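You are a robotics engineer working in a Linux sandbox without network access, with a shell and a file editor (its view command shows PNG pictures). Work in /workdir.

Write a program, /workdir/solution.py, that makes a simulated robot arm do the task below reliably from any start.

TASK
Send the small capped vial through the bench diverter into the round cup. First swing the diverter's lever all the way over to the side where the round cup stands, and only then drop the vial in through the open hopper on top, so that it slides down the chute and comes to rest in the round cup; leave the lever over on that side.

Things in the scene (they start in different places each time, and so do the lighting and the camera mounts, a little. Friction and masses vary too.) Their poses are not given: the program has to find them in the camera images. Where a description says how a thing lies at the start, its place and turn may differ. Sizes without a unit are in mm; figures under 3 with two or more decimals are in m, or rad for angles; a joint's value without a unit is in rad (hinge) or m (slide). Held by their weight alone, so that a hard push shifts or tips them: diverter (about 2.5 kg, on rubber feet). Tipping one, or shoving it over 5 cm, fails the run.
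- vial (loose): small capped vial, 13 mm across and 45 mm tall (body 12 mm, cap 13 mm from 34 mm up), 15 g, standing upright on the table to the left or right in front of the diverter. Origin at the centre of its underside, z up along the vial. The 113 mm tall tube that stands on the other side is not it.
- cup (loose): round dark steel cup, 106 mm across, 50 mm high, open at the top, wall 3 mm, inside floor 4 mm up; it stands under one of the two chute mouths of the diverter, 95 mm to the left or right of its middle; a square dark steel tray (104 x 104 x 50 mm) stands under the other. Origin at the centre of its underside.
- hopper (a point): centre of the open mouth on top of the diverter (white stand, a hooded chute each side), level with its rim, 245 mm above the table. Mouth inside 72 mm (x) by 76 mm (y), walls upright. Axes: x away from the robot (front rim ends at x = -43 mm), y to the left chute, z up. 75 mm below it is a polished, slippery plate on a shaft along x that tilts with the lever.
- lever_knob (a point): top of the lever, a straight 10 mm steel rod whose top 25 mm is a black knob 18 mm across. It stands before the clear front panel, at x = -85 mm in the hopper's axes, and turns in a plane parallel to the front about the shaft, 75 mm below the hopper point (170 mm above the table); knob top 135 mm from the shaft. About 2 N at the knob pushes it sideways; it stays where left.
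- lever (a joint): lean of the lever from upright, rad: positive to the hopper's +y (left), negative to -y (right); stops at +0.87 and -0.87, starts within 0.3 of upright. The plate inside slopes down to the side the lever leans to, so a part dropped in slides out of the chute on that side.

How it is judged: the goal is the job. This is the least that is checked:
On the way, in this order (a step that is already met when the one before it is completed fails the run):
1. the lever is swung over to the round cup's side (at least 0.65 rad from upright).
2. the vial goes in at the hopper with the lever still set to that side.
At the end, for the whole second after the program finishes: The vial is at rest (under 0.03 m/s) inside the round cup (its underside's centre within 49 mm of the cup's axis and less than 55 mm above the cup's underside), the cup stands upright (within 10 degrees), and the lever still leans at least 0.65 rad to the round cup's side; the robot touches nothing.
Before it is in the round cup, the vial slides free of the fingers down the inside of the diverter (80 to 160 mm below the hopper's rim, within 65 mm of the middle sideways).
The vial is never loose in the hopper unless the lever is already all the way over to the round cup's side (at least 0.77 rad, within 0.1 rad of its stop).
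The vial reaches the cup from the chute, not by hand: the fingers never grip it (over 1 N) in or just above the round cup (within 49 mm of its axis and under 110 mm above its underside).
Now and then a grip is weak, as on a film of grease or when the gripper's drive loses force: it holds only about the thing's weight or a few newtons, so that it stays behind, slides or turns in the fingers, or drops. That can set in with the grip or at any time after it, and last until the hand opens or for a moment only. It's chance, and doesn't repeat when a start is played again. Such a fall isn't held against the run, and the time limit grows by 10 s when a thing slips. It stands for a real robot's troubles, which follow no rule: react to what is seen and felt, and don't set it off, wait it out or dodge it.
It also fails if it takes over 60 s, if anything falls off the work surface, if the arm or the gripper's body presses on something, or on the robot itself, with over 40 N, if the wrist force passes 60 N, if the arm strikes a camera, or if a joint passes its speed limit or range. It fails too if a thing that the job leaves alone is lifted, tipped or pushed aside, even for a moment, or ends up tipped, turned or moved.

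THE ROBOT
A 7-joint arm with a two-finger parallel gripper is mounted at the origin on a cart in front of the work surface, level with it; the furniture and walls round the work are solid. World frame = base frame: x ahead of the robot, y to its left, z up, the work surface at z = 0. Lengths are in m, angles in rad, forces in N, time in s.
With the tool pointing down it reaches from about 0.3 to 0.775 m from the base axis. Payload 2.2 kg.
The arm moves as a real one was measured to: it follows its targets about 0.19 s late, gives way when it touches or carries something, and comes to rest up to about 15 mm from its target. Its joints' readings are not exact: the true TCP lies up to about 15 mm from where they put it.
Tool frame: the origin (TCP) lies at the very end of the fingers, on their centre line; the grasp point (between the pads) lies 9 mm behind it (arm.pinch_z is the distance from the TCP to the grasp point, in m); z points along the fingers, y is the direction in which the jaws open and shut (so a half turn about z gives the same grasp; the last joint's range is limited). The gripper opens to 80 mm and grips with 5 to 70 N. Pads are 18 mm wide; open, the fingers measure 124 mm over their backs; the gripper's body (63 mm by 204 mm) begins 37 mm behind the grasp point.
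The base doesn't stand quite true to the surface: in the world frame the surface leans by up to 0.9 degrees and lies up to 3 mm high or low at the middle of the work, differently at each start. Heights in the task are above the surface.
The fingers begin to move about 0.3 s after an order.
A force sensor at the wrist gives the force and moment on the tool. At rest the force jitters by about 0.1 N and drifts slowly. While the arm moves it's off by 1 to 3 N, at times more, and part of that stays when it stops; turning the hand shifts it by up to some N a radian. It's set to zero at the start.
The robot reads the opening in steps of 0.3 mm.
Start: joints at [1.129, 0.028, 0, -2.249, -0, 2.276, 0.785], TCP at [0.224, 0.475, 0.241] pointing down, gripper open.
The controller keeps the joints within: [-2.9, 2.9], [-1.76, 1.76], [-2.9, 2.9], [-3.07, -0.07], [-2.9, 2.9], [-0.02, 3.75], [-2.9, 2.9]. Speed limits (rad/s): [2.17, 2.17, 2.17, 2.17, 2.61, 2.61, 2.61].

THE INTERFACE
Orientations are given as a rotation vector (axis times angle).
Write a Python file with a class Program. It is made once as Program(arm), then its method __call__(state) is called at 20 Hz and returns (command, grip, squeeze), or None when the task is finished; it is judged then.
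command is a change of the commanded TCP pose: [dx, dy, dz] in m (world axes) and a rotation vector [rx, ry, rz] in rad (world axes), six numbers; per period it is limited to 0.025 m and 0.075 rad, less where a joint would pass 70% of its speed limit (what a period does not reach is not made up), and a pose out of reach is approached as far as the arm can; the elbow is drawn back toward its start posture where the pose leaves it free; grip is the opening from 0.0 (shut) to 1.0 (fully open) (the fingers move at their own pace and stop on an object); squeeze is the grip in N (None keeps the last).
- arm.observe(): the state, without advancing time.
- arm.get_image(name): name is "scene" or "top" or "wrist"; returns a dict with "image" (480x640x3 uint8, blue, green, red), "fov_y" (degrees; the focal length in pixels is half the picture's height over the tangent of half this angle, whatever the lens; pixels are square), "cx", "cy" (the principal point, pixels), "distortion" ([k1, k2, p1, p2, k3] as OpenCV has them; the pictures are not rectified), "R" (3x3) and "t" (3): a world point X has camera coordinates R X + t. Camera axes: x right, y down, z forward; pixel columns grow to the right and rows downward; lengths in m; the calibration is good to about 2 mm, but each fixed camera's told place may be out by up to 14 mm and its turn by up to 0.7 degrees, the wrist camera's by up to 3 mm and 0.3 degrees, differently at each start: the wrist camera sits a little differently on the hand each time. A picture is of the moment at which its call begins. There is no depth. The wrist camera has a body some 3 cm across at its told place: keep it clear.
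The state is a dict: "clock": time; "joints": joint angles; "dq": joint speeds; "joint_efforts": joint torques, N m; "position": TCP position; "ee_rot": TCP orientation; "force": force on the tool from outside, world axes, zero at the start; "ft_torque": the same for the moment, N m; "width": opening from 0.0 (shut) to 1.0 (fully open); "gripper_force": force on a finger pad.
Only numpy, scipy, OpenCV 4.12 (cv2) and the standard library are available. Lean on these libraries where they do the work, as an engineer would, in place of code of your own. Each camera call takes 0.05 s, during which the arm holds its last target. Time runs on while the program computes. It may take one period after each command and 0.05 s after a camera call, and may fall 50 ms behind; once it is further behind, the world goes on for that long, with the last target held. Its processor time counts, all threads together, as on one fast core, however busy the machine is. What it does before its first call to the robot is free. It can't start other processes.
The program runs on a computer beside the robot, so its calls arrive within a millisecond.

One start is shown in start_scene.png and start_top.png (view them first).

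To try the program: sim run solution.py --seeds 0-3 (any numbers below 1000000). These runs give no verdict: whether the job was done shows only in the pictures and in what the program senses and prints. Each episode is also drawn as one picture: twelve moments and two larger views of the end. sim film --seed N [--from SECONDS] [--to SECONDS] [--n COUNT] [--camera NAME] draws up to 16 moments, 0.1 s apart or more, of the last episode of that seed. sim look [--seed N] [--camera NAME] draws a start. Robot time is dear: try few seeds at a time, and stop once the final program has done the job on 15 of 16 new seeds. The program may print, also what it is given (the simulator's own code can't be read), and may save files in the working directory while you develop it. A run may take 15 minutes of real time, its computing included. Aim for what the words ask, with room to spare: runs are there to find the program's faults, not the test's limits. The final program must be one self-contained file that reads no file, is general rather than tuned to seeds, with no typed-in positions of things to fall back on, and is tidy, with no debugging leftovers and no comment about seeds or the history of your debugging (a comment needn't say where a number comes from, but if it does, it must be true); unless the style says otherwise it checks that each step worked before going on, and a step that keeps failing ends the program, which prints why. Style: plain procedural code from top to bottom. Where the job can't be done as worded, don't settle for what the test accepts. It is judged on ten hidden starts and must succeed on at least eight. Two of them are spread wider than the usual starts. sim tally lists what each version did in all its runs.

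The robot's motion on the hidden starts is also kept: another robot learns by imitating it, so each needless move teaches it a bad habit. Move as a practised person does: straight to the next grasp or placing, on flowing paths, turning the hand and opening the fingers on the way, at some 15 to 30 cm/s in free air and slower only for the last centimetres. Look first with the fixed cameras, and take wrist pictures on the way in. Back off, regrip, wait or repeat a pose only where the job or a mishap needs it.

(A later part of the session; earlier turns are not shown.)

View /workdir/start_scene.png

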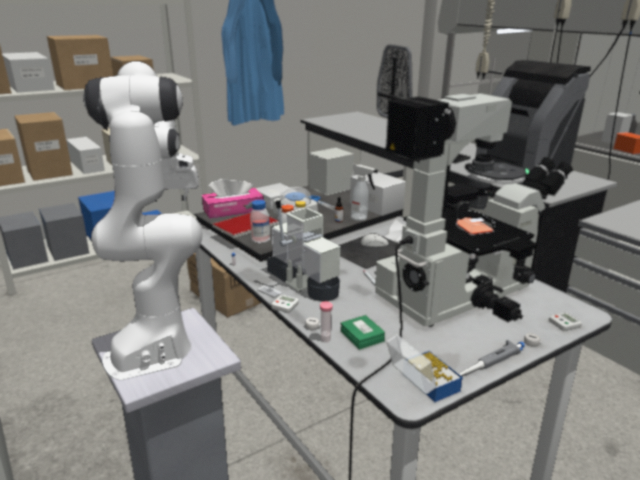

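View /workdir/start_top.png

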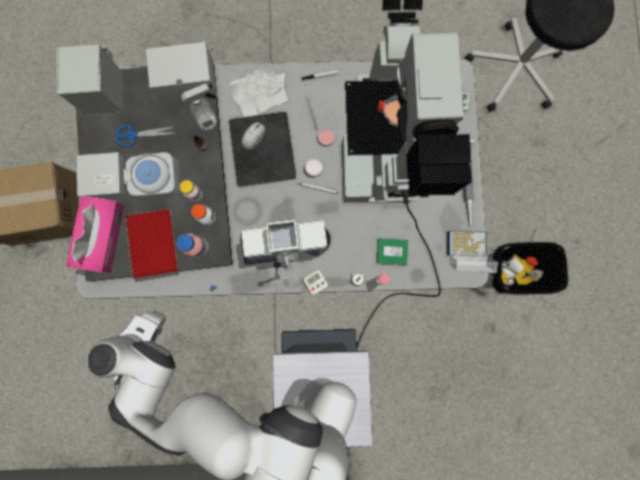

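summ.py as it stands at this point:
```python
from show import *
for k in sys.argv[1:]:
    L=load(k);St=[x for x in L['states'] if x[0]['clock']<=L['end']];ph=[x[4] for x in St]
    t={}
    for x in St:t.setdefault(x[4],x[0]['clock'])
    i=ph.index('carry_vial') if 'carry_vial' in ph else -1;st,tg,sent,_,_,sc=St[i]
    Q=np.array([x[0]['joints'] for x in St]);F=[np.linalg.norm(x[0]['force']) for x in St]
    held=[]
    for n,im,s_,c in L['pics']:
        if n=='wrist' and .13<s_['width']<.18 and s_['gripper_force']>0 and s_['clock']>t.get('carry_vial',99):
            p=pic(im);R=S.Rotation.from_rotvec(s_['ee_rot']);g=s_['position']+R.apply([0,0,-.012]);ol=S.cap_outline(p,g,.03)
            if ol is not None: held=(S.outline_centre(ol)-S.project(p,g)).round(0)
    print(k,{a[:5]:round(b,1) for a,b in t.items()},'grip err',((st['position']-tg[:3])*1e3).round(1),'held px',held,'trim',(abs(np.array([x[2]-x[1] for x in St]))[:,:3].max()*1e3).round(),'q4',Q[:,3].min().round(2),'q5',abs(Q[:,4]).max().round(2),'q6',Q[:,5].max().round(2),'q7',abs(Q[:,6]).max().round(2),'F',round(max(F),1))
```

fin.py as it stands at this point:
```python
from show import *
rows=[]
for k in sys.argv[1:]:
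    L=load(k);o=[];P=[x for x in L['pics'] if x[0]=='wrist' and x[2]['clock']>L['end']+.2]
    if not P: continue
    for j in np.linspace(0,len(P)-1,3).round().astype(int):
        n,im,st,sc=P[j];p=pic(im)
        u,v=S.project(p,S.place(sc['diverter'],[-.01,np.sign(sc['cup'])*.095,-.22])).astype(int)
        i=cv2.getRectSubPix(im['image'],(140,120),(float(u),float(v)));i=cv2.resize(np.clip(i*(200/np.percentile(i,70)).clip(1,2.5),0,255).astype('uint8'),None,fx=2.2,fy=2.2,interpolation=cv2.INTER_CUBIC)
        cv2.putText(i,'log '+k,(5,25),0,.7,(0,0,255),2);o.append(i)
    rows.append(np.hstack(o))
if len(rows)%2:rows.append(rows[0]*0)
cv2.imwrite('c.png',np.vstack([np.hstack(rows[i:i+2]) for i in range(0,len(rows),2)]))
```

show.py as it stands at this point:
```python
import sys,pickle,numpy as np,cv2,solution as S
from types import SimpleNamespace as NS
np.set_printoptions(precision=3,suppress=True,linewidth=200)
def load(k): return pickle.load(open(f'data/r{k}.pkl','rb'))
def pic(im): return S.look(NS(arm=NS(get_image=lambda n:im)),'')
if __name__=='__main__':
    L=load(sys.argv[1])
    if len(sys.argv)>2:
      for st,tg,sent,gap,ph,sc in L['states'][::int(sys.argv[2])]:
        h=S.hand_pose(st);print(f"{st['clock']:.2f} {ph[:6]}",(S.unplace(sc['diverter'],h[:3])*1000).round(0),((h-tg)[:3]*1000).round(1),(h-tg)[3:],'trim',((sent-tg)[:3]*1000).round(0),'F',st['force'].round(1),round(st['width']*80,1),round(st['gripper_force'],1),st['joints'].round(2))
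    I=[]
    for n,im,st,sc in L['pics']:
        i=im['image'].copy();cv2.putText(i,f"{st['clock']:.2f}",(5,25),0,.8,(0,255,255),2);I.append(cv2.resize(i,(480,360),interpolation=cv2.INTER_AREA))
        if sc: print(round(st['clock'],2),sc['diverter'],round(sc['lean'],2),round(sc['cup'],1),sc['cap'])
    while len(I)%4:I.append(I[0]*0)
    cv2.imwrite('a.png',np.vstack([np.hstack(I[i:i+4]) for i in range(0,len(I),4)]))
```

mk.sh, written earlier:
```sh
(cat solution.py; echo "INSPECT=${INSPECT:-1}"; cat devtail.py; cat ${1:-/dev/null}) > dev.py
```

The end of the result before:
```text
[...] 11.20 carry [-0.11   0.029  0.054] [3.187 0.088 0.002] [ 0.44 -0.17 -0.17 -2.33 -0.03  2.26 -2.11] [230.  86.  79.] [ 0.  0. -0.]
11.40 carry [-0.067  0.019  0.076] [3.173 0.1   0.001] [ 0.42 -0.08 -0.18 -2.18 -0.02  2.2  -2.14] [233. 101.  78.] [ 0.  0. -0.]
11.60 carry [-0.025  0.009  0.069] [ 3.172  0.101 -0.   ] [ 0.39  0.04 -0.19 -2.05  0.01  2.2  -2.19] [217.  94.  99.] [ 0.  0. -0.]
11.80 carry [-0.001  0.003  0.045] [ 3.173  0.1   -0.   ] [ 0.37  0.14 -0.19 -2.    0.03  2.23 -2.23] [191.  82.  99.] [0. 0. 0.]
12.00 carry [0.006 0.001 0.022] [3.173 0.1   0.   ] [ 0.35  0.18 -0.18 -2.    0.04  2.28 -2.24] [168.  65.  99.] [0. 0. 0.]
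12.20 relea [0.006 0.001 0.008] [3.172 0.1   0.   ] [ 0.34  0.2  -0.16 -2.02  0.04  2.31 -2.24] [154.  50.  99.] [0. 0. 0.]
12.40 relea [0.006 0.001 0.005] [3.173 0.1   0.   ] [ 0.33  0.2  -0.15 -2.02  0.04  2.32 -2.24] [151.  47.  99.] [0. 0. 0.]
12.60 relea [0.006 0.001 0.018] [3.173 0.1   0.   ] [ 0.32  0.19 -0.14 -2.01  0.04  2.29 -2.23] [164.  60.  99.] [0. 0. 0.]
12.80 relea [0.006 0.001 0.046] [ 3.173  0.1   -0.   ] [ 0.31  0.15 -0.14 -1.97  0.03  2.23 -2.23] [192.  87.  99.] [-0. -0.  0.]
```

```bash
cd /workdir && sh mk.sh d1.py; sim run dev.py --seeds 20; (echo DROPZ=0.13; cat drop.py) > d2.py; sh mk.sh d2.py; sim run dev.py --seeds 21,22; python3 summ.py 16 17 18; python3 fin.py 16 17 18
```

View /workdir/c.png

```text
seed 20: ran (18.17 s, 0.67 s of it while the program computed)
  peaks (forces smoothed over 0.04 s; joint_speed as a share of its limit): {'wrist_N': 5.83, 'joint_speed': 0.63}
  printed:
    lever True 0.872 2.78 cup -3.5
    grasp (array([-0.,  0.]), np.float64(0.029274855686062116)) vial [-0.1859  0.064  -0.2061]
    test drop 7.85
    The vial slipped from the fingers.
    posture (array([0.421 , 0.17  , 0.0418]), array([0., 0., 1.]))
    grasp (array([-0.,  0.]), np.float64(0.03543058219928988)) vial [-0.1844  0.0702 -0.2055]
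    END at 14.6667
    log 16
seed 20 drawn, picture: /workdir/pics/film_23_20.png
1 run
seed 21: ran (23.78 s, 0.38 s of it while the program computed)
  peaks (forces smoothed over 0.04 s; joint_speed as a share of its limit): {'wrist_N': 7.57, 'joint_speed': 0.53}
  printed:
    lever True 0.893 2.32 cup 4.7
    grasp (array([-0.15,  0.06]), np.float64(0.043850671769387)) vial [-0.0877 -0.3365 -0.2055]
    test drop 9.5083
    The vial slipped from the fingers.
    grasp (array([0.15, 0.  ]), np.float64(0.0197438478409238)) vial [-0.0965 -0.1901 -0.225 ]
    posture (array([ 0.4092, -0.1804,  0.0137]), array([0.1736, 0.9848, 0.    ]))
    grasp (array([1.3963, 0.    ]), np.float64(0.01244575809644876)) vial [-0.0974 -0.1819 -0.2385]
    END at 20.2083
    log 17
seed 22: ran (28.07 s, 0.53 s of it while the program computed)
  peaks (forces smoothed over 0.04 s; joint_speed as a share of its limit): {'wrist_N': 14.75, 'joint_speed': 0.57}
  printed:
    lever True 0.872 2.79 cup 9.5
    grasp (array([-0.,  0.]), np.float64(0.04169318640712492)) vial [-0.1831  0.1579 -0.2056]
    test drop 7.9583
    The vial slipped from the fingers.
    grasp (array([0.3 , 0.36]), np.float64(0.015468104307472606)) vial [-0.1545  0.0564 -0.2233]
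    grasp (array([0.3, 0. ]), np.float64(0.025277838902698073)) vial [-0.2214 -0.0988 -0.2266]
    grasp (array([0.45, 0.24]), np.float64(0.020541334297506895)) vial [-0.1621  0.055  -0.2233]
    posture (array([0.4514, 0.1472, 0.0051]), array([ 0.1736, -0.9848, -0.    ]))
    grasp (array([-0.9963,  0.12  ]), np.float64(0.010997934135220343)) vial [-0.1596  0.0691 -0.2385]
    END at 24.625
    log 18
seed 21 drawn, picture: /workdir/pics/film_25_21.png
seed 22 drawn, picture: /workdir/pics/film_25_22.png
2 run
16 {'swing': 0.0, 'leave': 5.0, 'grip_': 7.2, 'carry': 7.8, 'find_': 8.4, 'retur': 9.3, 'relea': 13.6, '': 14.7} grip err [ 2.1  2.5 -1.3] held px [3. 8.] trim 14.0 q4 -2.7 q5 0.1 q6 2.88 q7 1.19 F 6.0
17 {'swing': 0.0, 'leave': 4.9, 'grip_': 8.1, 'carry': 8.7, 'find_': 10.1, 'retur': 12.1, 'relea': 19.1, '': 20.2} grip err [ 2.4 -1.2 -1.7] held px [  2. -54.] trim 15.0 q4 -2.8 q5 0.25 q6 2.94 q7 1.09 F 7.7
18 {'swing': 0.0, 'leave': 4.3, 'grip_': 6.5, 'carry': 7.2, 'find_': 8.6, 'retur': 16.3, 'relea': 23.5, '': 24.6} grip err [ 2.9  1.6 -0.7] held px [  4. -51.] trim 15.0 q4 -2.96 q5 0.23 q6 3.29 q7 2.31 F 16.0
```

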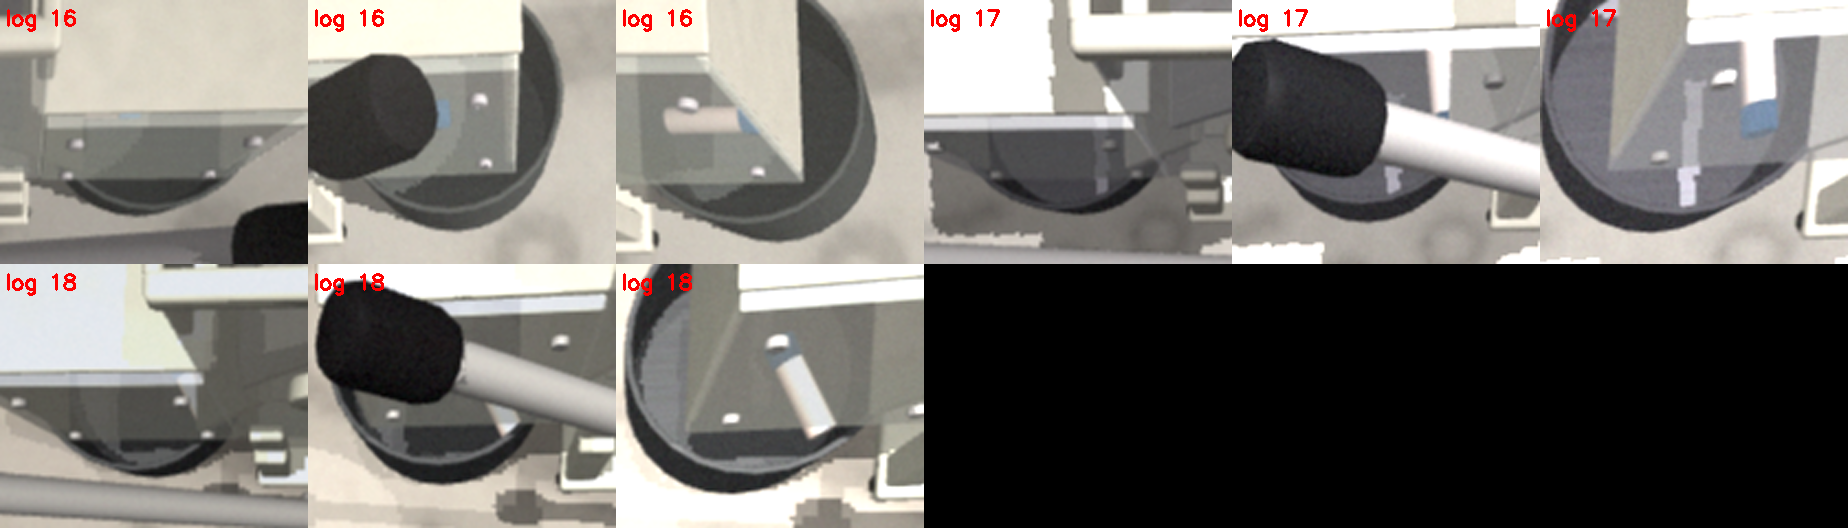

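```bash
cd /workdir && python3 show.py 18 3 | awk '$1>7.8 && $1<21' | cut -c1-170 | head -130
```

View /workdir/a.png

```text
7.86 carry_ [-174.  170. -135.] [ 11.9   5.6 -74.1] [-0.001  0.005 -0.007] trim [-9. -2.  3.] F [-0.1  0.5  0.3] 12.1 20.0 [ 0.51  0.23  0.01 -2.41 -0.02  2.65  1.33]
8.01 carry_ [-176.  167.  -86.] [  0.1  12.3 -60.3] [-0.009  0.006 -0.01 ] trim [-12.  -3.   1.] F [0.4 0.4 1.9] 12.1 20.0 [ 0.51  0.11  0.01 -2.41 -0.02  2.53  1.33]
8.16 carry_ [-180.  162.  -46.] [-21.1  21.9 -56.1] [-0.023  0.008 -0.013] trim [-13.  -3.  -1.] F [-0.6  1.5  0.6] 12.1 20.0 [ 0.51  0.01  0.01 -2.42 -0.02  2.44  1.33]
8.31 carry_ [-177.  147.  -14.] [-38.5  26.  -55.3] [-0.029  0.008 -0.014] trim [-12.  -2.  -2.] F [-0.8  0.4  1. ] 14.1 0.0 [ 0.51 -0.06 -0.01 -2.4  -0.02  2.35  1.29]
8.46 carry_ [-163.  127.   19.] [-49.2  28.6 -45.4] [-0.027  0.009 -0.012] trim [-10.   0.  -2.] F [-0.7  0.7 -0.3] 15.3 0.0 [ 0.49 -0.1  -0.04 -2.35 -0.02  2.26  1.23]
8.61 find_l [-140.  105.   49.] [-35.7  15.8 -20.1] [-0.018  0.014 -0.01 ] trim [-9.  3. -3.] F [-0.8  1.1  0.7] 2.3 0.0 [ 0.46 -0.1  -0.07 -2.27 -0.02  2.18  1.16]
8.76 find_l [-121.   86.   68.] [-15.2  -1.4  -0.3] [-0.012  0.019 -0.006] trim [-6.  6. -4.] F [ 0.6 -1.1  1.5] 0.5 0.0 [ 0.43 -0.09 -0.09 -2.2  -0.02  2.14  1.1 ]
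8.91 find_l [-114.   85.   69.] [-8.5 -2.6  0.5] [-0.007  0.014 -0.003] trim [-2.  5. -3.] F [-0.4 -0.1  0.8] 2.5 0.0 [ 0.43 -0.07 -0.09 -2.18 -0.01  2.12  1.09]
9.06 find_l [-111.   88.   64.] [-5.5  0.4 -3.7] [-0.001  0.004 -0.004] trim [-0.  5. -1.] F [-0.3  0.4 -0.2] 16.1 0.0 [ 0.43 -0.05 -0.09 -2.16 -0.01  2.12  1.08]
9.21 find_l [-108.   89.   64.] [-2.1  2.3 -4.4] [ 0.002 -0.004 -0.004] trim [0. 4. 1.] F [-0.1  0.5 -0. ] 30.9 0.0 [ 0.43 -0.03 -0.09 -2.15 -0.01  2.11  1.08]
9.58 find_l [-105.   88.   67.] [ 1.9 10.8 -4.8] [ 0.002 -0.046 -0.002] trim [0. 3. 1.] F [-0.1  0.3  0.4] 36.0 0.0 [ 0.42 -0.03 -0.09 -2.13 -0.01  2.1   1.08]
9.73 find_l [-103.   85.   67.] [  5.5  27.4 -11.8] [ 0.001 -0.139 -0.002] trim [-0.  3.  1.] F [-0.8  0.7 -0.2] 36.0 0.0 [ 0.42 -0.03 -0.09 -2.13 -0.01  2.1   1.07]
9.88 find_l [-97.  75.  72.] [ 15.7  42.8 -16.5] [-0.001 -0.202  0.   ] trim [-4.  3.  2.] F [0.7 1.2 0.5] 36.0 0.0 [ 0.4  -0.05 -0.09 -2.16 -0.01  2.17  1.05]
10.03 find_l [-94.  54.  80.] [ 21.8  43.  -16.1] [-0.007 -0.198  0.008] trim [-10.   2.   2.] F [0.8 0.5 0.4] 36.0 0.0 [ 0.37 -0.12 -0.1  -2.25 -0.01  2.29  1.01]
10.18 find_l [-102.   28.   91.] [16.6 26.9 -9.5] [-0.01  -0.142  0.016] trim [-14.   3.   1.] F [0.4 0.1 0.9] 36.0 0.0 [ 0.34 -0.22 -0.12 -2.36 -0.01  2.42  0.98]
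10.33 find_l [-116.   10.   98.] [ 3.9  9.7 -2.1] [-0.008 -0.073  0.017] trim [-15.   3.   1.] F [-0.8 -1.5  0.6] 36.0 0.0 [ 0.31 -0.31 -0.12 -2.46 -0.03  2.5   0.96]
10.53 find_l [-129.    4.  101.] [-0.2  2.5  2.9] [-0.015 -0.026  0.016] trim [-12.   1.   1.] F [-0.9 -0.3 -0.1] 36.0 0.0 [ 0.3  -0.37 -0.12 -2.53 -0.05  2.55  0.96]
10.68 find_l [-132.    5.   99.] [22.5 -0.1  8.1] [-0.051 -0.004  0.012] trim [-8. -1.  1.] F [0.4 0.7 0.1] 36.0 0.0 [ 0.3  -0.38 -0.11 -2.55 -0.06  2.57  0.95]
10.83 find_l [-141.    6.   93.] [48.8 -3.3 11.1] [-0.086  0.007  0.006] trim [-6. -2.  2.] F [0.4 0.6 0.3] 36.0 0.0 [ 0.3  -0.4  -0.1  -2.58 -0.06  2.58  0.94]
10.98 find_l [-164.   10.   85.] [48.4 -4.2 16.7] [-0.083  0.008  0.002] trim [-5. -3.  4.] F [ 0.4  0.2 -0.1] 36.0 0.0 [ 0.3  -0.46 -0.09 -2.65 -0.07  2.58  0.91]
11.13 find_l [-191.   14.   77.] [32.5 -7.6 40.5] [-0.076  0.013 -0.002] trim [-6. -3.  5.] F [0.5 0.8 0.3] 36.0 0.0 [ 0.3  -0.54 -0.07 -2.73 -0.07  2.58  0.88]
11.28 find_l [-213.   17.   60.] [  9.5 -11.6  65.6] [-0.06   0.019 -0.002] trim [-7. -2.  5.] F [-0.3 -0.2  1.5] 36.0 0.0 [ 0.3  -0.59 -0.07 -2.82 -0.07  2.61  0.86]
11.43 find_l [-226.   22.   29.] [-10.8 -12.8  75.2] [-0.039  0.035 -0.001] trim [-6. -1.  5.] F [-0.1  0.1 -0.4] 36.0 0.0 [ 0.31 -0.57 -0.07 -2.9  -0.08  2.72  0.85]
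11.58 find_l [-230.   27.   -7.] [-25.4 -13.   78.8] [-0.023  0.041 -0.   ] trim [-4.  0.  4.] F [-0.6  0.2 -1.1] 36.0 0.0 [ 0.32 -0.48 -0.07 -2.95 -0.09  2.87  0.84]
11.73 find_l [-224.   33.  -44.] [-26.8 -10.8  65.3] [-0.01   0.036 -0.001] trim [-1.  2. -0.] F [-0.2 -0.1 -0.4] 36.0 0.0 [ 0.32 -0.33 -0.06 -2.95 -0.09  3.02  0.84]
11.88 find_l [-214.   39.  -80.] [-20.2  -6.1  37.8] [ 0.012  0.015 -0.004] trim [ 3.  3. -4.] F [ 0.3 -0.1  0.4] 36.0 0.0 [ 0.31 -0.16 -0.05 -2.91 -0.12  3.13  0.85]
12.03 find_l [-203.   43. -107.] [-12.   -2.7  19.3] [ 0.019 -0.009 -0.006] trim [ 5.  3. -6.] F [ 0.1  0.9 -0. ] 36.0 0.0 [ 0.3  -0.03 -0.05 -2.86 -0.17  3.18  0.89]
12.18 find_l [-193.   43. -122.] [-5.  -2.8 11.4] [ 0.013 -0.015 -0.004] trim [ 5.  3. -6.] F [ 0.5  0.9 -0.2] 36.0 0.0 [ 0.3   0.05 -0.07 -2.82 -0.2   3.22  0.91]
12.33 find_l [-188.   44. -132.] [-1.3 -3.   6.5] [ 0.01  -0.013 -0.002] trim [ 5.  4. -5.] F [-0.  -0.4 -0.1] 36.0 0.0 [ 0.32  0.1  -0.08 -2.8  -0.2   3.25  0.91]
12.48 find_l [-186.   46. -139.] [-0.1 -0.9  1.9] [ 0.013 -0.01  -0.001] trim [ 4.  4. -3.] F [-0.7 -0.   0.2] 36.0 0.0 [ 0.33  0.13 -0.09 -2.79 -0.2   3.27  0.92]
12.73 find_l [-184.   48. -144.] [ 2.   6.  -5.6] [0.014 0.003 0.   ] trim [ 4.  4. -3.] F [-0.   0.2 -0.2] 36.0 0.0 [ 0.33  0.15 -0.09 -2.78 -0.2   3.29  0.92]
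12.88 find_l [-184.   47. -144.] [  3.7  13.4 -10.1] [0.012 0.022 0.   ] trim [ 3.  4. -2.] F [-0.3  0.7  0.1] 36.0 0.0 [ 0.33  0.15 -0.09 -2.78 -0.2   3.29  0.92]
13.03 find_l [-183.   43. -143.] [  6.6  17.1 -14.1] [0.001 0.041 0.001] trim [2. 3. 0.] F [-0.5  0.2 -0.3] 36.0 0.0 [ 0.31  0.15 -0.08 -2.78 -0.2   3.28  0.92]
13.18 find_l [-184.   37. -141.] [  8.1  20.3 -17.2] [-0.014  0.048  0.003] trim [0. 2. 3.] F [-0.3  0.7 -0.4] 36.0 0.0 [ 0.23  0.13 -0.02 -2.78 -0.2   3.25  0.91]
13.33 find_l [-184.   27. -134.] [ 12.4  32.2 -22.8] [-0.018  0.075  0.004] trim [-2.  0.  5.] F [-0.7  1.1  0.2] 36.0 0.0 [ 0.12  0.1   0.09 -2.78 -0.14  3.19  0.85]
13.48 find_l [-187.    9. -126.] [ 17.3  50.8 -33.8] [-0.014  0.118  0.001] trim [-5.  1.  6.] F [-0.1  0.7 -0.6] 36.0 0.0 [ 0.06  0.05  0.14 -2.78 -0.05  3.09  0.74]
13.63 find_l [-197.  -20. -112.] [ 14.2  53.6 -27.1] [-0.007  0.114 -0.004] trim [-5.  4.  7.] F [-0.4  0.4 -0.3] 36.0 0.0 [ 0.02 -0.04  0.12 -2.78  0.    2.93  0.64]
13.78 find_l [-208.  -54.  -92.] [ 8.9 38.3  2.8] [-0.007  0.094 -0.008] trim [-5.  6.  7.] F [0.1 1.1 0.9] 36.0 0.0 [-0.01 -0.13  0.08 -2.77  0.    2.76  0.56]
13.93 find_l [-216.  -78.  -84.] [ 3.8 23.1 37.1] [-0.009  0.083 -0.005] trim [-5.  6.  6.] F [-0.3 -0.3  1.6] 36.0 0.0 [-0.04 -0.17  0.04 -2.77  0.    2.69  0.5 ]
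14.08 find_l [-222.  -90.  -94.] [-1.9 11.7 42.8] [-0.006  0.056 -0.001] trim [-4.  4.  4.] F [ 0.  -0.5  0.5] 36.0 0.0 [-0.05 -0.15  0.02 -2.77  0.    2.68  0.46]
14.23 find_l [-230.  -94. -115.] [-9.3  7.2 23.2] [-0.003  0.015  0.001] trim [-1.  1.  2.] F [-1.2  0.4 -0.1] 36.0 0.0 [-0.05 -0.09  0.01 -2.77  0.    2.7   0.44]
14.38 find_l [-230.  -95. -130.] [-9.6  5.5  8. ] [-0.    -0.007  0.001] trim [ 2. -1. -1.] F [-0.7  0.2 -0.9] 36.0 0.0 [-0.05 -0.04  0.01 -2.76  0.    2.72  0.44]
14.53 find_l [-226.  -97. -136.] [-4.8  3.5  1.4] [ 0.    -0.012  0.002] trim [ 4. -2. -2.] F [-0.1  0.3 -0.2] 36.0 0.0 [-0.06 -0.01  0.01 -2.74  0.    2.72  0.43]
14.73 find_l [-222.  -99. -138.] [ -0.8  -0.6 -15.2] [-0.002 -0.012  0.002] trim [ 4. -2. -2.] F [-0.3  0.3 -0.1] 36.0 0.0 [-0.06  0.01  0.   -2.73  0.    2.73  0.43]
14.88 find_l [-219. -100. -136.] [ -0.5 -13.5 -32.1] [-0.014 -0.026  0.002] trim [ 3. -2. -2.] F [-0.8 -0.1 -0.8] 36.0 0.0 [-0.06  0.01  0.   -2.72  0.    2.73  0.43]
15.03 find_l [-213.  -99. -125.] [  0.5 -37.7 -26.1] [-0.034 -0.045  0.001] trim [ 1. -2.  0.] F [ 0.1 -0.1 -0.3] 36.0 0.0 [-0.06 -0.01  0.01 -2.72  0.    2.72  0.43]
15.18 find_l [-205.  -85. -110.] [ -0.3 -61.3   0.6] [-0.041 -0.073  0.   ] trim [-3. -1.  2.] F [ 1.4 -1.   0.6] 36.0 0.0 [-0.04 -0.05  0.03 -2.72  0.    2.72  0.43]
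15.33 find_l [-199.  -52. -103.] [ -4.  -65.4  23. ] [-0.04  -0.097 -0.003] trim [-7. -3.  3.] F [-0.1  0.2  0.6] 36.0 0.0 [-0.   -0.07  0.07 -2.73  0.    2.75  0.47]
15.48 find_l [-196.  -11. -107.] [ -8.5 -49.5  28.4] [-0.032 -0.077 -0.004] trim [-7. -5.  2.] F [-0.5  0.7  0.6] 36.0 0.0 [ 0.05 -0.05  0.12 -2.75  0.    2.85  0.54]
15.63 find_l [-196.   22. -118.] [-11.4 -26.5  19.9] [-0.021 -0.046 -0.   ] trim [-5. -6. -0.] F [-0.6  1.1  0.2] 36.0 0.0 [ 0.09  0.    0.14 -2.76 -0.    2.96  0.6 ]
15.78 find_l [-195.   37. -130.] [-11.9 -11.4   7.5] [-0.011 -0.027  0.002] trim [-2. -3. -2.] F [-0.6  1.2 -0.3] 36.0 0.0 [ 0.12  0.05  0.14 -2.76 -0.03  3.03  0.64]
15.93 find_l [-192.   41. -137.] [-9.1 -7.4  1. ] [-0.008 -0.022  0.003] trim [ 1.  0. -2.] F [-0.5  0.3 -0.4] 36.0 0.0 [ 0.13  0.08  0.13 -2.75 -0.05  3.05  0.66]
16.08 find_l [-187.   42. -138.] [-3.8 -5.7 -0.2] [-0.006 -0.014  0.003] trim [ 2.  3. -2.] F [0.  0.2 0.1] 36.0 0.0 [ 0.15  0.1   0.11 -2.74 -0.06  3.06  0.67]
16.73 return [-183.   47. -138.] [  3.8  -1.  -16.5] [-0.001 -0.004  0.001] trim [ 3.  3. -2.] F [-0.2  0.2 -0. ] 36.0 0.0 [ 0.18  0.11  0.09 -2.73 -0.07  3.07  0.68]
16.93 return [-182.   48. -137.] [ 13.3  -0.8 -46.4] [0.011 0.001 0.001] trim [ 2.  3. -1.] F [-0.4 -0.1 -1.3] 36.0 0.0 [ 0.18  0.11  0.09 -2.73 -0.07  3.07  0.68]
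17.12 return [-180.   52. -116.] [ 31.    2.6 -78.7] [0.059 0.018 0.001] trim [-2.  2.  1.] F [ 0.1  0.3 -0.5] 36.0 0.0 [ 0.18  0.04  0.11 -2.73 -0.02  3.02  0.66]
17.32 return [-188.   51.  -66.] [ 36.8   1.1 -63. ] [0.159 0.015 0.   ] trim [-7.  1.  4.] F [-0.   0.2  0.1] 36.0 0.0 [ 0.19 -0.13  0.12 -2.73  0.05  2.82  0.67]
17.48 return [-201.   51.  -25.] [ 30.3  -0.3 -28.6] [0.237 0.032 0.   ] trim [-12.  -0.   4.] F [-0.1 -0.  -0.1] 36.0 0.0 [ 0.19 -0.28  0.13 -2.74  0.08  2.67  0.72]
17.62 return [-220.   53.   -0.] [15.8 -0.8  2.7] [ 0.276  0.05  -0.   ] trim [-14.  -1.   4.] F [ 0.3 -0.1  1.6] 36.0 0.0 [ 0.19 -0.39  0.15 -2.76  0.1   2.57  0.84]
17.77 return [-236.   55.    4.] [ 2.1 -0.3 20.8] [ 0.293  0.063 -0.002] trim [-12.  -2.   5.] F [-0.2  0.1  1.9] 36.0 0.0 [ 0.19 -0.45  0.17 -2.79  0.12  2.53  0.99]
17.93 return [-244.   56.   -6.] [-5.5 -2.1 29.9] [ 0.298  0.067 -0.006] trim [-10.  -2.   6.] F [-0.4  0.   0.8] 36.0 0.0 [ 0.17 -0.45  0.2  -2.81  0.14  2.53  1.14]
18.07 return [-249.   54.  -20.] [-9.4 -5.8 35.3] [ 0.296  0.059 -0.008] trim [-7. -1.  6.] F [-1.2  0.5  0.2] 36.0 0.0 [ 0.14 -0.42  0.23 -2.81  0.15  2.53  1.3 ]
18.23 return [-252.   53.  -38.] [-13.1  -8.8  37.7] [ 0.291  0.043 -0.008] trim [-2.  2.  5.] F [-0.8 -0.2  0. ] 36.0 0.0 [ 0.12 -0.37  0.26 -2.81  0.15  2.53  1.47]
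18.38 return [-250.   56.  -57.] [-13.5  -7.8  40.9] [ 0.28   0.042 -0.003] trim [1. 3. 4.] F [ 0.4  0.5 -0.4] 36.0 0.0 [ 0.09 -0.3   0.29 -2.8   0.15  2.57  1.64]
18.52 return [-246.   60.  -77.] [-14.1  -5.3  39.6] [0.218 0.036 0.003] trim [3. 4. 3.] F [0.7 0.  0.6] 36.0 0.0 [ 0.07 -0.21  0.31 -2.77  0.13  2.61  1.81]
18.73 return [-238.   64. -105.] [-28.3  -5.4  43.9] [0.078 0.004 0.003] trim [4. 4. 2.] F [-0.4  0.  -0.1] 36.0 0.0 [ 0.06 -0.09  0.32 -2.74  0.07  2.66  2.02]
18.93 return [-217.   68. -130.] [-33.9  -5.3  54. ] [ 0.023 -0.015 -0.005] trim [4. 4. 0.] F [ 0.2  0.5 -0.2] 36.0 0.0 [ 0.05  0.04  0.3  -2.68 -0.05  2.73  2.15]
19.07 return [-197.   68. -155.] [-26.1  -8.2  53.6] [ 0.004 -0.051 -0.001] trim [ 2.  4. -2.] F [ 0.2 -0.2  0.5] 36.0 0.0 [ 0.06  0.16  0.26 -2.62 -0.12  2.8   2.21]
19.32 return [-174.   73. -200.] [-7.7 -5.8 22.3] [-0.012 -0.046  0.01 ] trim [ 2.  6. -3.] F [ 0.5  0.4 -0.4] 36.0 0.0 [ 0.12  0.34  0.17 -2.54 -0.2   2.92  2.27]
19.52 return [-169.   78. -222.] [-5.3 -2.4 10.1] [-0.009 -0.041  0.011] trim [ 3.  6. -1.] F [-0.3  0.7 -0.3] 36.0 0.0 [ 0.17  0.42  0.12 -2.51 -0.23  2.99  2.29]
19.73 return [-165.   81. -231.] [-2.2  0.3  5.2] [-0.005 -0.028  0.006] trim [ 4.  5. -0.] F [0.1 0.8 0.1] 36.0 0.0 [ 0.21  0.45  0.08 -2.5  -0.23  3.03  2.3 ]
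19.88 return [-163.   82. -235.] [-0.4  0.6  5. ] [-0.003 -0.017  0.003] trim [3. 4. 0.] F [0.2 0.3 0.3] 36.0 0.0 [ 0.24  0.47  0.06 -2.49 -0.23  3.06  2.31]
20.02 grip_v [-162.   82. -237.] [ 0.1  0.5 -2. ] [-0.   -0.01 -0.  ] trim [3. 4. 0.] F [-5.4 -1.3  8.5] 36.0 3.9 [ 0.25  0.48  0.05 -2.49 -0.23  3.07  2.31]
20.18 grip_v [-162.   82. -237.] [ 0.1  0.7 -1.9] [ 0.002 -0.01  -0.003] trim [3. 4. 0.] F [-4.8 -1.5  6.4] 36.0 3.1 [ 0.26  0.48  0.04 -2.49 -0.23  3.07  2.31]
20.32 grip_v [-162.   82. -237.] [ 0.1  0.7 -1.9] [ 0.002 -0.01  -0.003] trim [3. 4. 0.] F [-4.7 -1.1  6.6] 36.0 3.3 [ 0.26  0.48  0.04 -2.49 -0.23  3.07  2.31]
20.48 grip_v [-164.   81. -237.] [-2.4 -1.1 -2.3] [ 0.001 -0.013 -0.004] trim [4. 5. 1.] F [-0.1  0.2  0.2] 25.4 0.1 [ 0.26  0.47  0.04 -2.5  -0.23  3.07  2.31]
20.62 carry_ [-162.   82. -236.] [ 0.3  0.  -2.3] [-0.    -0.005 -0.004] trim [4. 5. 1.] F [0.4 0.5 0. ] 11.6 20.0 [ 0.26  0.47  0.03 -2.49 -0.23  3.08  2.31]
20.77 carry_ [-161.   83. -235.] [  4.1   2.1 -13.1] [-0.005  0.009 -0.003] trim [3. 4. 1.] F [ 0.1  0.5 -0.2] 11.6 19.9 [ 0.27  0.47  0.03 -2.49 -0.22  3.08  2.31]
20.93 carry_ [-160.   82. -234.] [ 12.2   4.6 -32.9] [-0.008  0.046 -0.002] trim [2. 4. 2.] F [-0.1  0.3 -0.9] 11.6 19.9 [ 0.27  0.47  0.03 -2.49 -0.22  3.08  2.3 ]
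9.21 [ 0.613  0.092  0.243 -0.022 -0.004  0.052] 0.87 9.5 [0.419 0.244 0.035]
9.26 [ 0.613  0.092  0.243 -0.022 -0.004  0.052] 0.87 9.5 [0.419 0.244 0.035]
10.38 [ 0.613  0.092  0.243 -0.022 -0.004  0.052] 0.87 9.5 [0.419 0.244 0.035]
12.48 [ 0.613  0.092  0.243 -0.022 -0.004  0.052] 0.87 9.5 [0.457 0.135 0.018]
14.53 [ 0.613  0.092  0.243 -0.022 -0.004  0.052] 0.87 9.5 [ 0.398 -0.023  0.018]
16.08 [ 0.613  0.092  0.243 -0.022 -0.004  0.052] 0.87 9.5 [0.449 0.133 0.018]
16.13 [ 0.613  0.092  0.243 -0.022 -0.004  0.052] 0.87 9.5 [0.453 0.147 0.018]
16.28 [ 0.613  0.092  0.243 -0.022 -0.004  0.052] 0.87 9.5 [0.453 0.147 0.018]
16.62 [ 0.613  0.092  0.243 -0.022 -0.004  0.052] 0.87 9.5 [0.451 0.147 0.003]
16.73 [ 0.613  0.092  0.243 -0.022 -0.004  0.052] 0.87 9.5 [0.451 0.147 0.003]
16.98 [ 0.613  0.092  0.243 -0.022 -0.004  0.052] 0.87 9.5 [0.451 0.147 0.003]
17.23 [ 0.613  0.092  0.243 -0.022 -0.004  0.052] 0.87 9.5 [0.451 0.147 0.003]
18.57 [ 0.613  0.092  0.243 -0.022 -0.004  0.052] 0.87 9.5 [0.452 0.146 0.003]
18.82 [ 0.613  0.092  0.243 -0.022 -0.004  0.052] 0.87 9.5 [0.452 0.148 0.003]
19.07 [ 0.613  0.092  0.243 -0.022 -0.004  0.052] 0.87 9.5 [0.452 0.148 0.003]
19.23 [ 0.613  0.092  0.243 -0.022 -0.004  0.052] 0.87 9.5 [0.451 0.148 0.003]
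19.38 [ 0.613  0.092  0.243 -0.022 -0.004  0.052] 0.87 9.5 [0.451 0.149 0.004]
19.52 [ 0.613  0.092  0.243 -0.022 -0.004  0.052] 0.87 9.5 [0.45  0.149 0.004]
```

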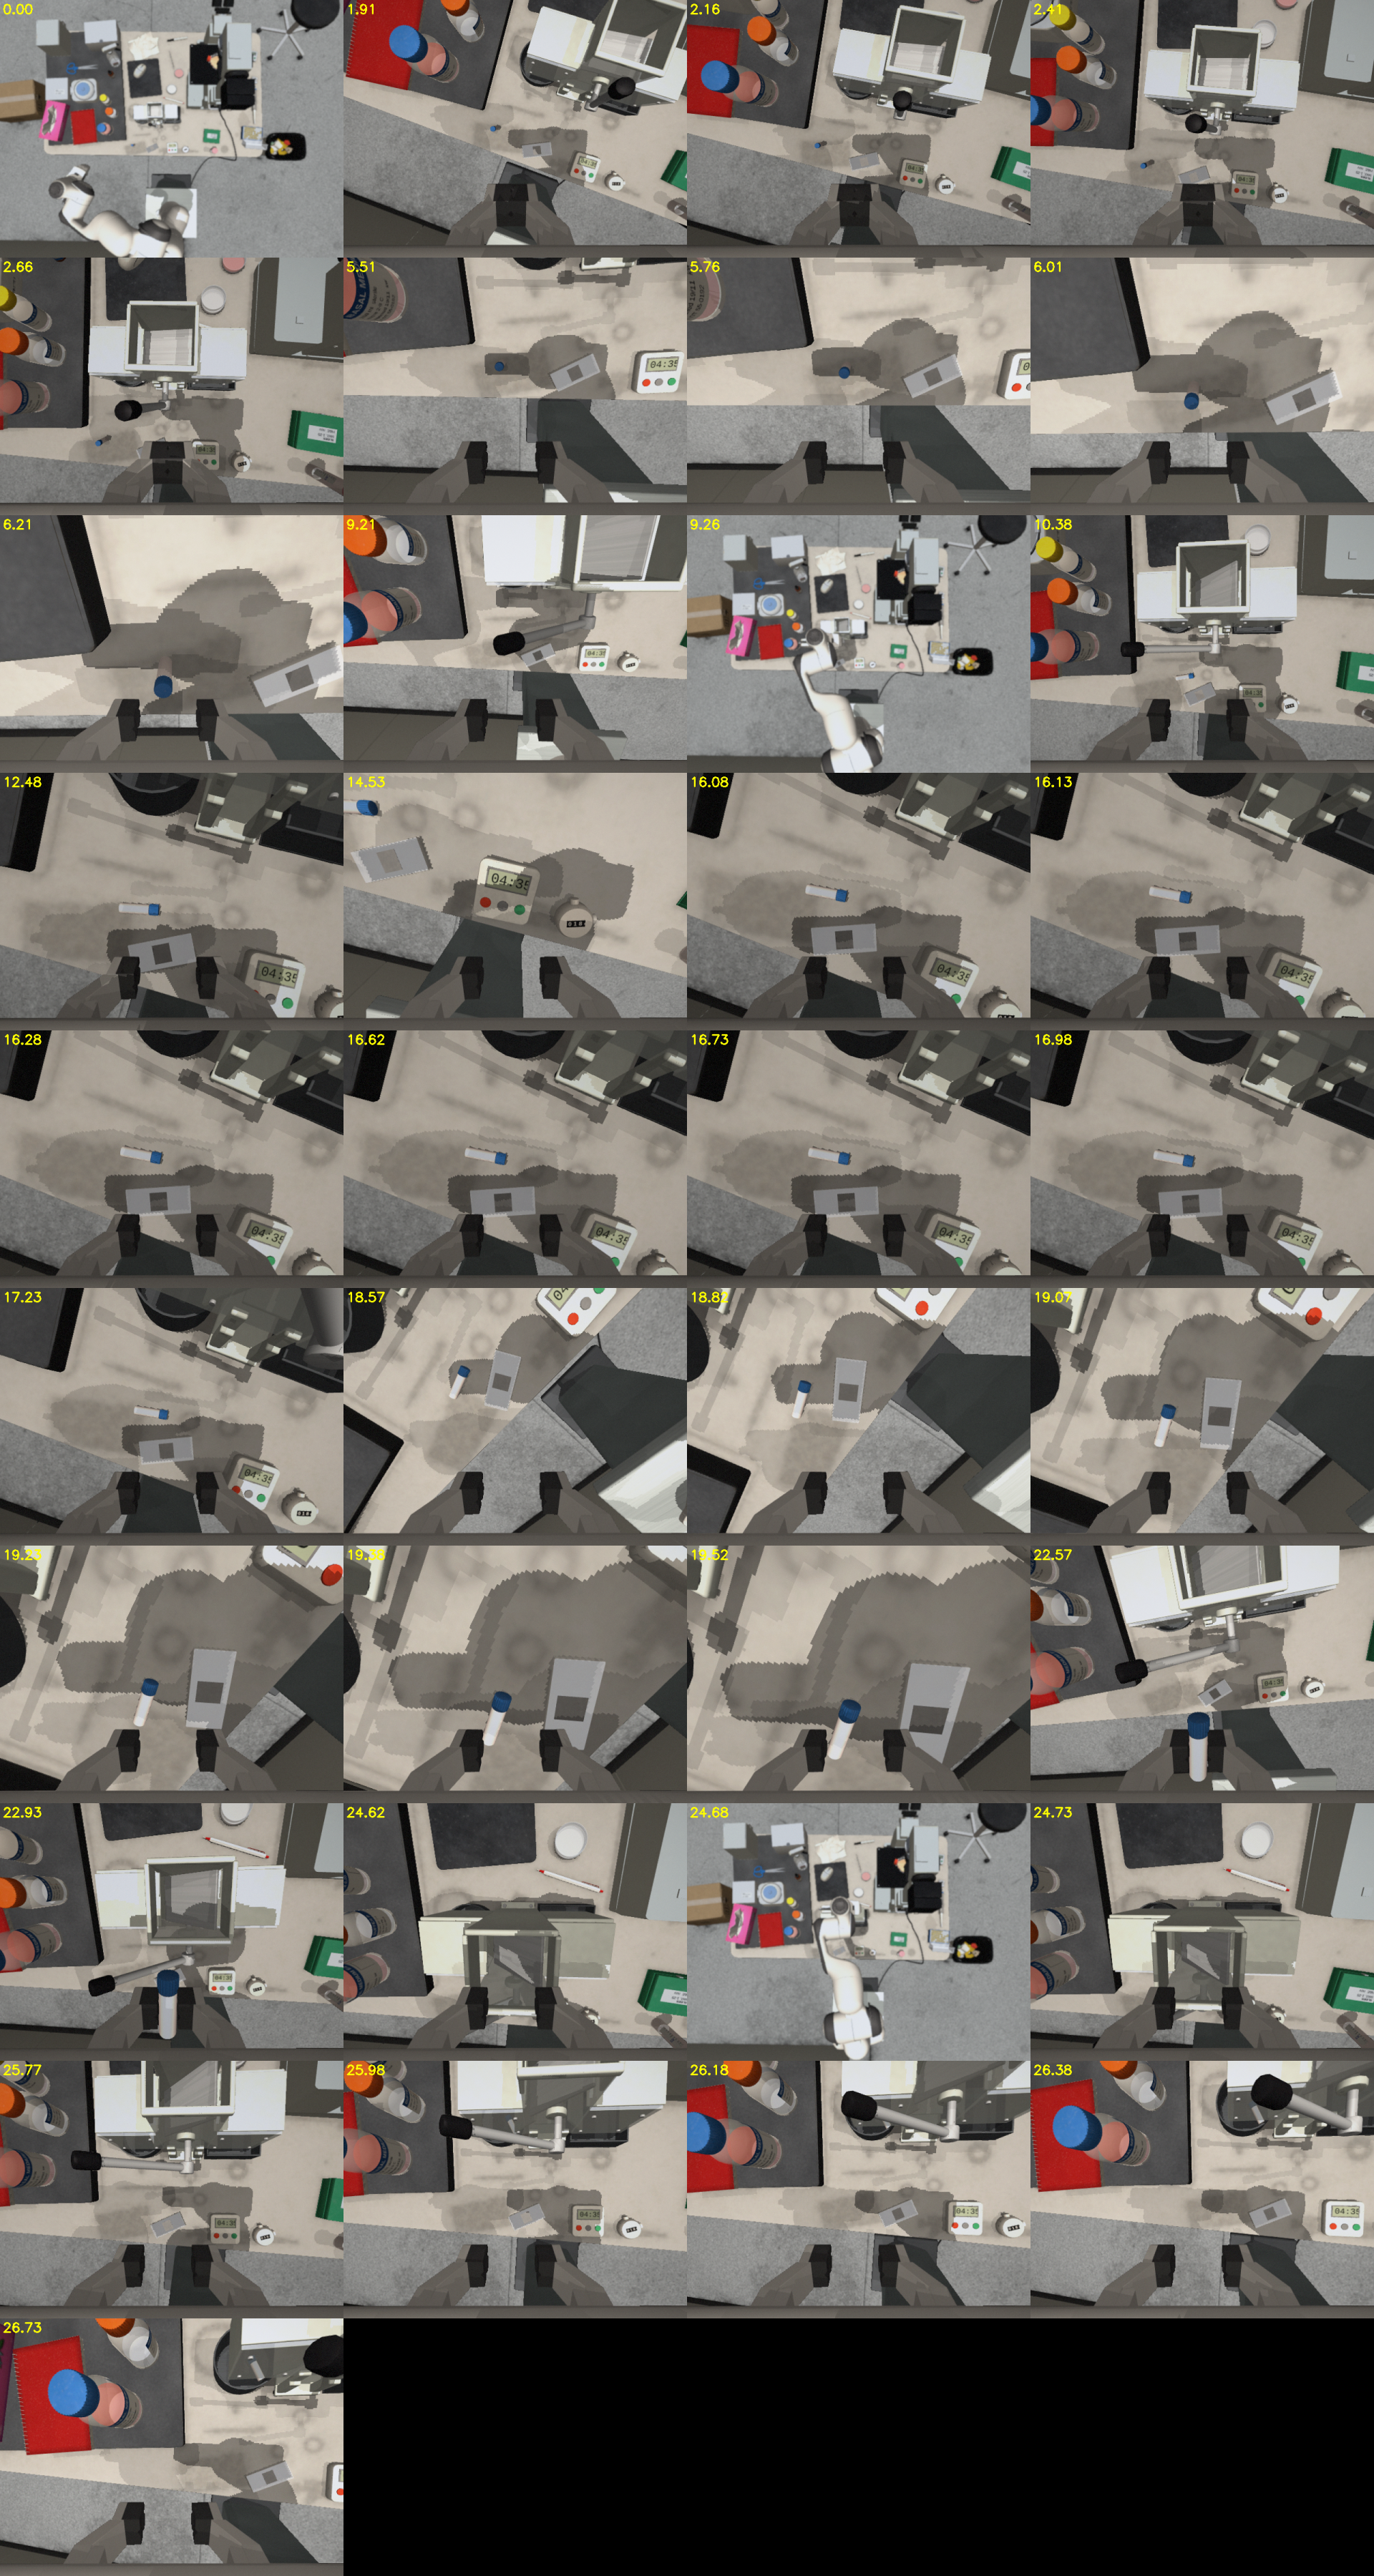

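```bash
cd /workdir && sim tally | tail -5; python3 - <<'E'
from show import *
for k in (17,18):
  L=load(k)
  for n,im,st,sc in L['pics']:
    if n=='wrist' and 9<st['clock']<16.2 and st['gripper_force']<1:
        p=pic(im);sc=NS(**sc);bench=sc.diverter[2]-.245
        for c,a,m in S.blue_patches(p):
            ol=S.patch_outline(p,m);cap,mis=S.fit_cap(p,ol,S.UP,bench+.02,.05);d=np.linalg.norm(cap-p.eye)
            if mis*d/p.focal<.003: print(k,round(st['clock'],2),c.round(),a,cap,round(mis*d/p.focal*1e3,2),'blue',np.median(p.blue[m]).round(2),p.blue[m].max().round(2))
E
```

```text
version 9, dev.py: 5 runs, on seeds 0,2,11,100,210; peak wrist force 42 N, highest fall 130 mm, largest shift of a thing to be left alone 0 mm
version 10, dev.py: 4 runs, on seeds 2,100,188,210; peak wrist force 6 N, highest fall 112 mm, largest shift of a thing to be left alone 0 mm
version 11, dev.py: 1 runs, on seeds 20; peak wrist force 6 N, highest fall 88 mm, largest shift of a thing to be left alone 0 mm
version 12, dev.py: 2 runs, on seeds 21-22; peak wrist force 15 N, highest fall 185 mm, largest shift of a thing to be left alone 0 mm
The program as it stands hasn't run.
17 10.76 [298. 206.] 115 [ 0.41  -0.19   0.037] 0.59 blue 0.48 0.53
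17 11.91 [300. 236.] 364 [ 0.411 -0.181  0.018] 0.43 blue 0.46 0.52
17 11.91 [ 25. 261.] 81 [ 0.341  0.03  -0.032] 1.67 blue 0.18 0.2
17 11.96 [300. 238.] 377 [ 0.411 -0.181  0.017] 0.46 blue 0.46 0.5
17 11.96 [ 21. 263.] 115 [ 0.339  0.032 -0.033] 0.64 blue 0.18 0.2
17 12.11 [300. 240.] 387 [ 0.41  -0.181  0.015] 0.44 blue 0.46 0.5
17 12.11 [ 16. 264.] 104 [ 0.348  0.018 -0.017] 0.6 blue 0.18 0.19
17 12.26 [299. 243.] 386 [ 0.41  -0.18   0.016] 0.44 blue 0.46 0.51
17 12.26 [ 13. 265.] 46 [ 0.316  0.069 -0.071] 1.03 blue 0.18 0.19
17 12.36 [299. 243.] 382 [ 0.41  -0.181  0.016] 0.43 blue 0.46 0.5
17 12.36 [ 16. 265.] 103 [ 0.349  0.016 -0.016] 0.42 blue 0.18 0.2
17 12.61 [296. 247.] 361 [ 0.411 -0.181  0.017] 0.43 blue 0.46 0.52
17 12.61 [ 17. 265.] 109 [ 0.343  0.024 -0.027] 0.5 blue 0.18 0.2
17 12.86 [ 38. 226.] 117 [ 0.349  0.013 -0.021] 0.41 blue 0.19 0.2
17 12.86 [295. 239.] 291 [ 0.41  -0.181  0.017] 0.6 blue 0.46 0.5
17 13.11 [ 53. 160.] 151 [ 0.35   0.009 -0.024] 0.55 blue 0.19 0.2
17 13.11 [297. 227.] 263 [ 0.412 -0.181  0.023] 0.54 blue 0.46 0.51
17 13.36 [68. 88.] 200 [ 0.348  0.013 -0.036] 0.45 blue 0.19 0.2
17 13.36 [302. 221.] 278 [ 0.413 -0.178  0.031] 0.64 blue 0.47 0.52
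17 13.61 [312. 217.] 301 [ 0.412 -0.176  0.033] 0.55 blue 0.49 0.52
17 13.86 [321. 220.] 326 [ 0.41  -0.174  0.035] 0.52 blue 0.49 0.52
17 13.86 [546. 453.] 66 [ 0.496 -0.319  0.102] 2.12 blue 0.36 0.46
17 14.11 [316. 229.] 429 [ 0.41  -0.173  0.034] 0.44 blue 0.49 0.53
17 14.36 [327. 260.] 770 [ 0.41  -0.171  0.029] 0.33 blue 0.45 0.5
17 14.51 [332. 285.] 1071 [ 0.41  -0.171  0.025] 0.29 blue 0.45 0.5
17 14.66 [324. 302.] 1313 [ 0.41  -0.171  0.023] 0.25 blue 0.44 0.5
18 9.21 [ 93. 170.] 522 [0.564 0.218 0.337] 1.66 blue 0.28 0.49
18 10.38 [123. 160.] 93 [0.58  0.232 0.243] 1.87 blue 0.24 0.48
18 10.38 [299. 299.] 78 [0.459 0.134 0.027] 0.57 blue 0.46 0.51
18 12.48 [286. 255.] 378 [0.452 0.148 0.025] 0.65 blue 0.48 0.53
18 12.48 [534. 428.] 127 [ 0.386 -0.053 -0.018] 0.59 blue 0.18 0.19
18 14.53 [44. 65.] 907 [0.449 0.139 0.01 ] 0.42 blue 0.45 0.52
18 16.08 [287. 229.] 391 [0.453 0.147 0.024] 0.55 blue 0.48 0.54
18 16.08 [502. 419.] 81 [ 0.355 -0.133 -0.101] 0.65 blue 0.18 0.19
18 16.13 [288. 232.] 389 [0.453 0.147 0.023] 0.53 blue 0.47 0.53
18 16.13 [502. 421.] 58 [ 0.356 -0.131 -0.099] 0.71 blue 0.18 0.19
```

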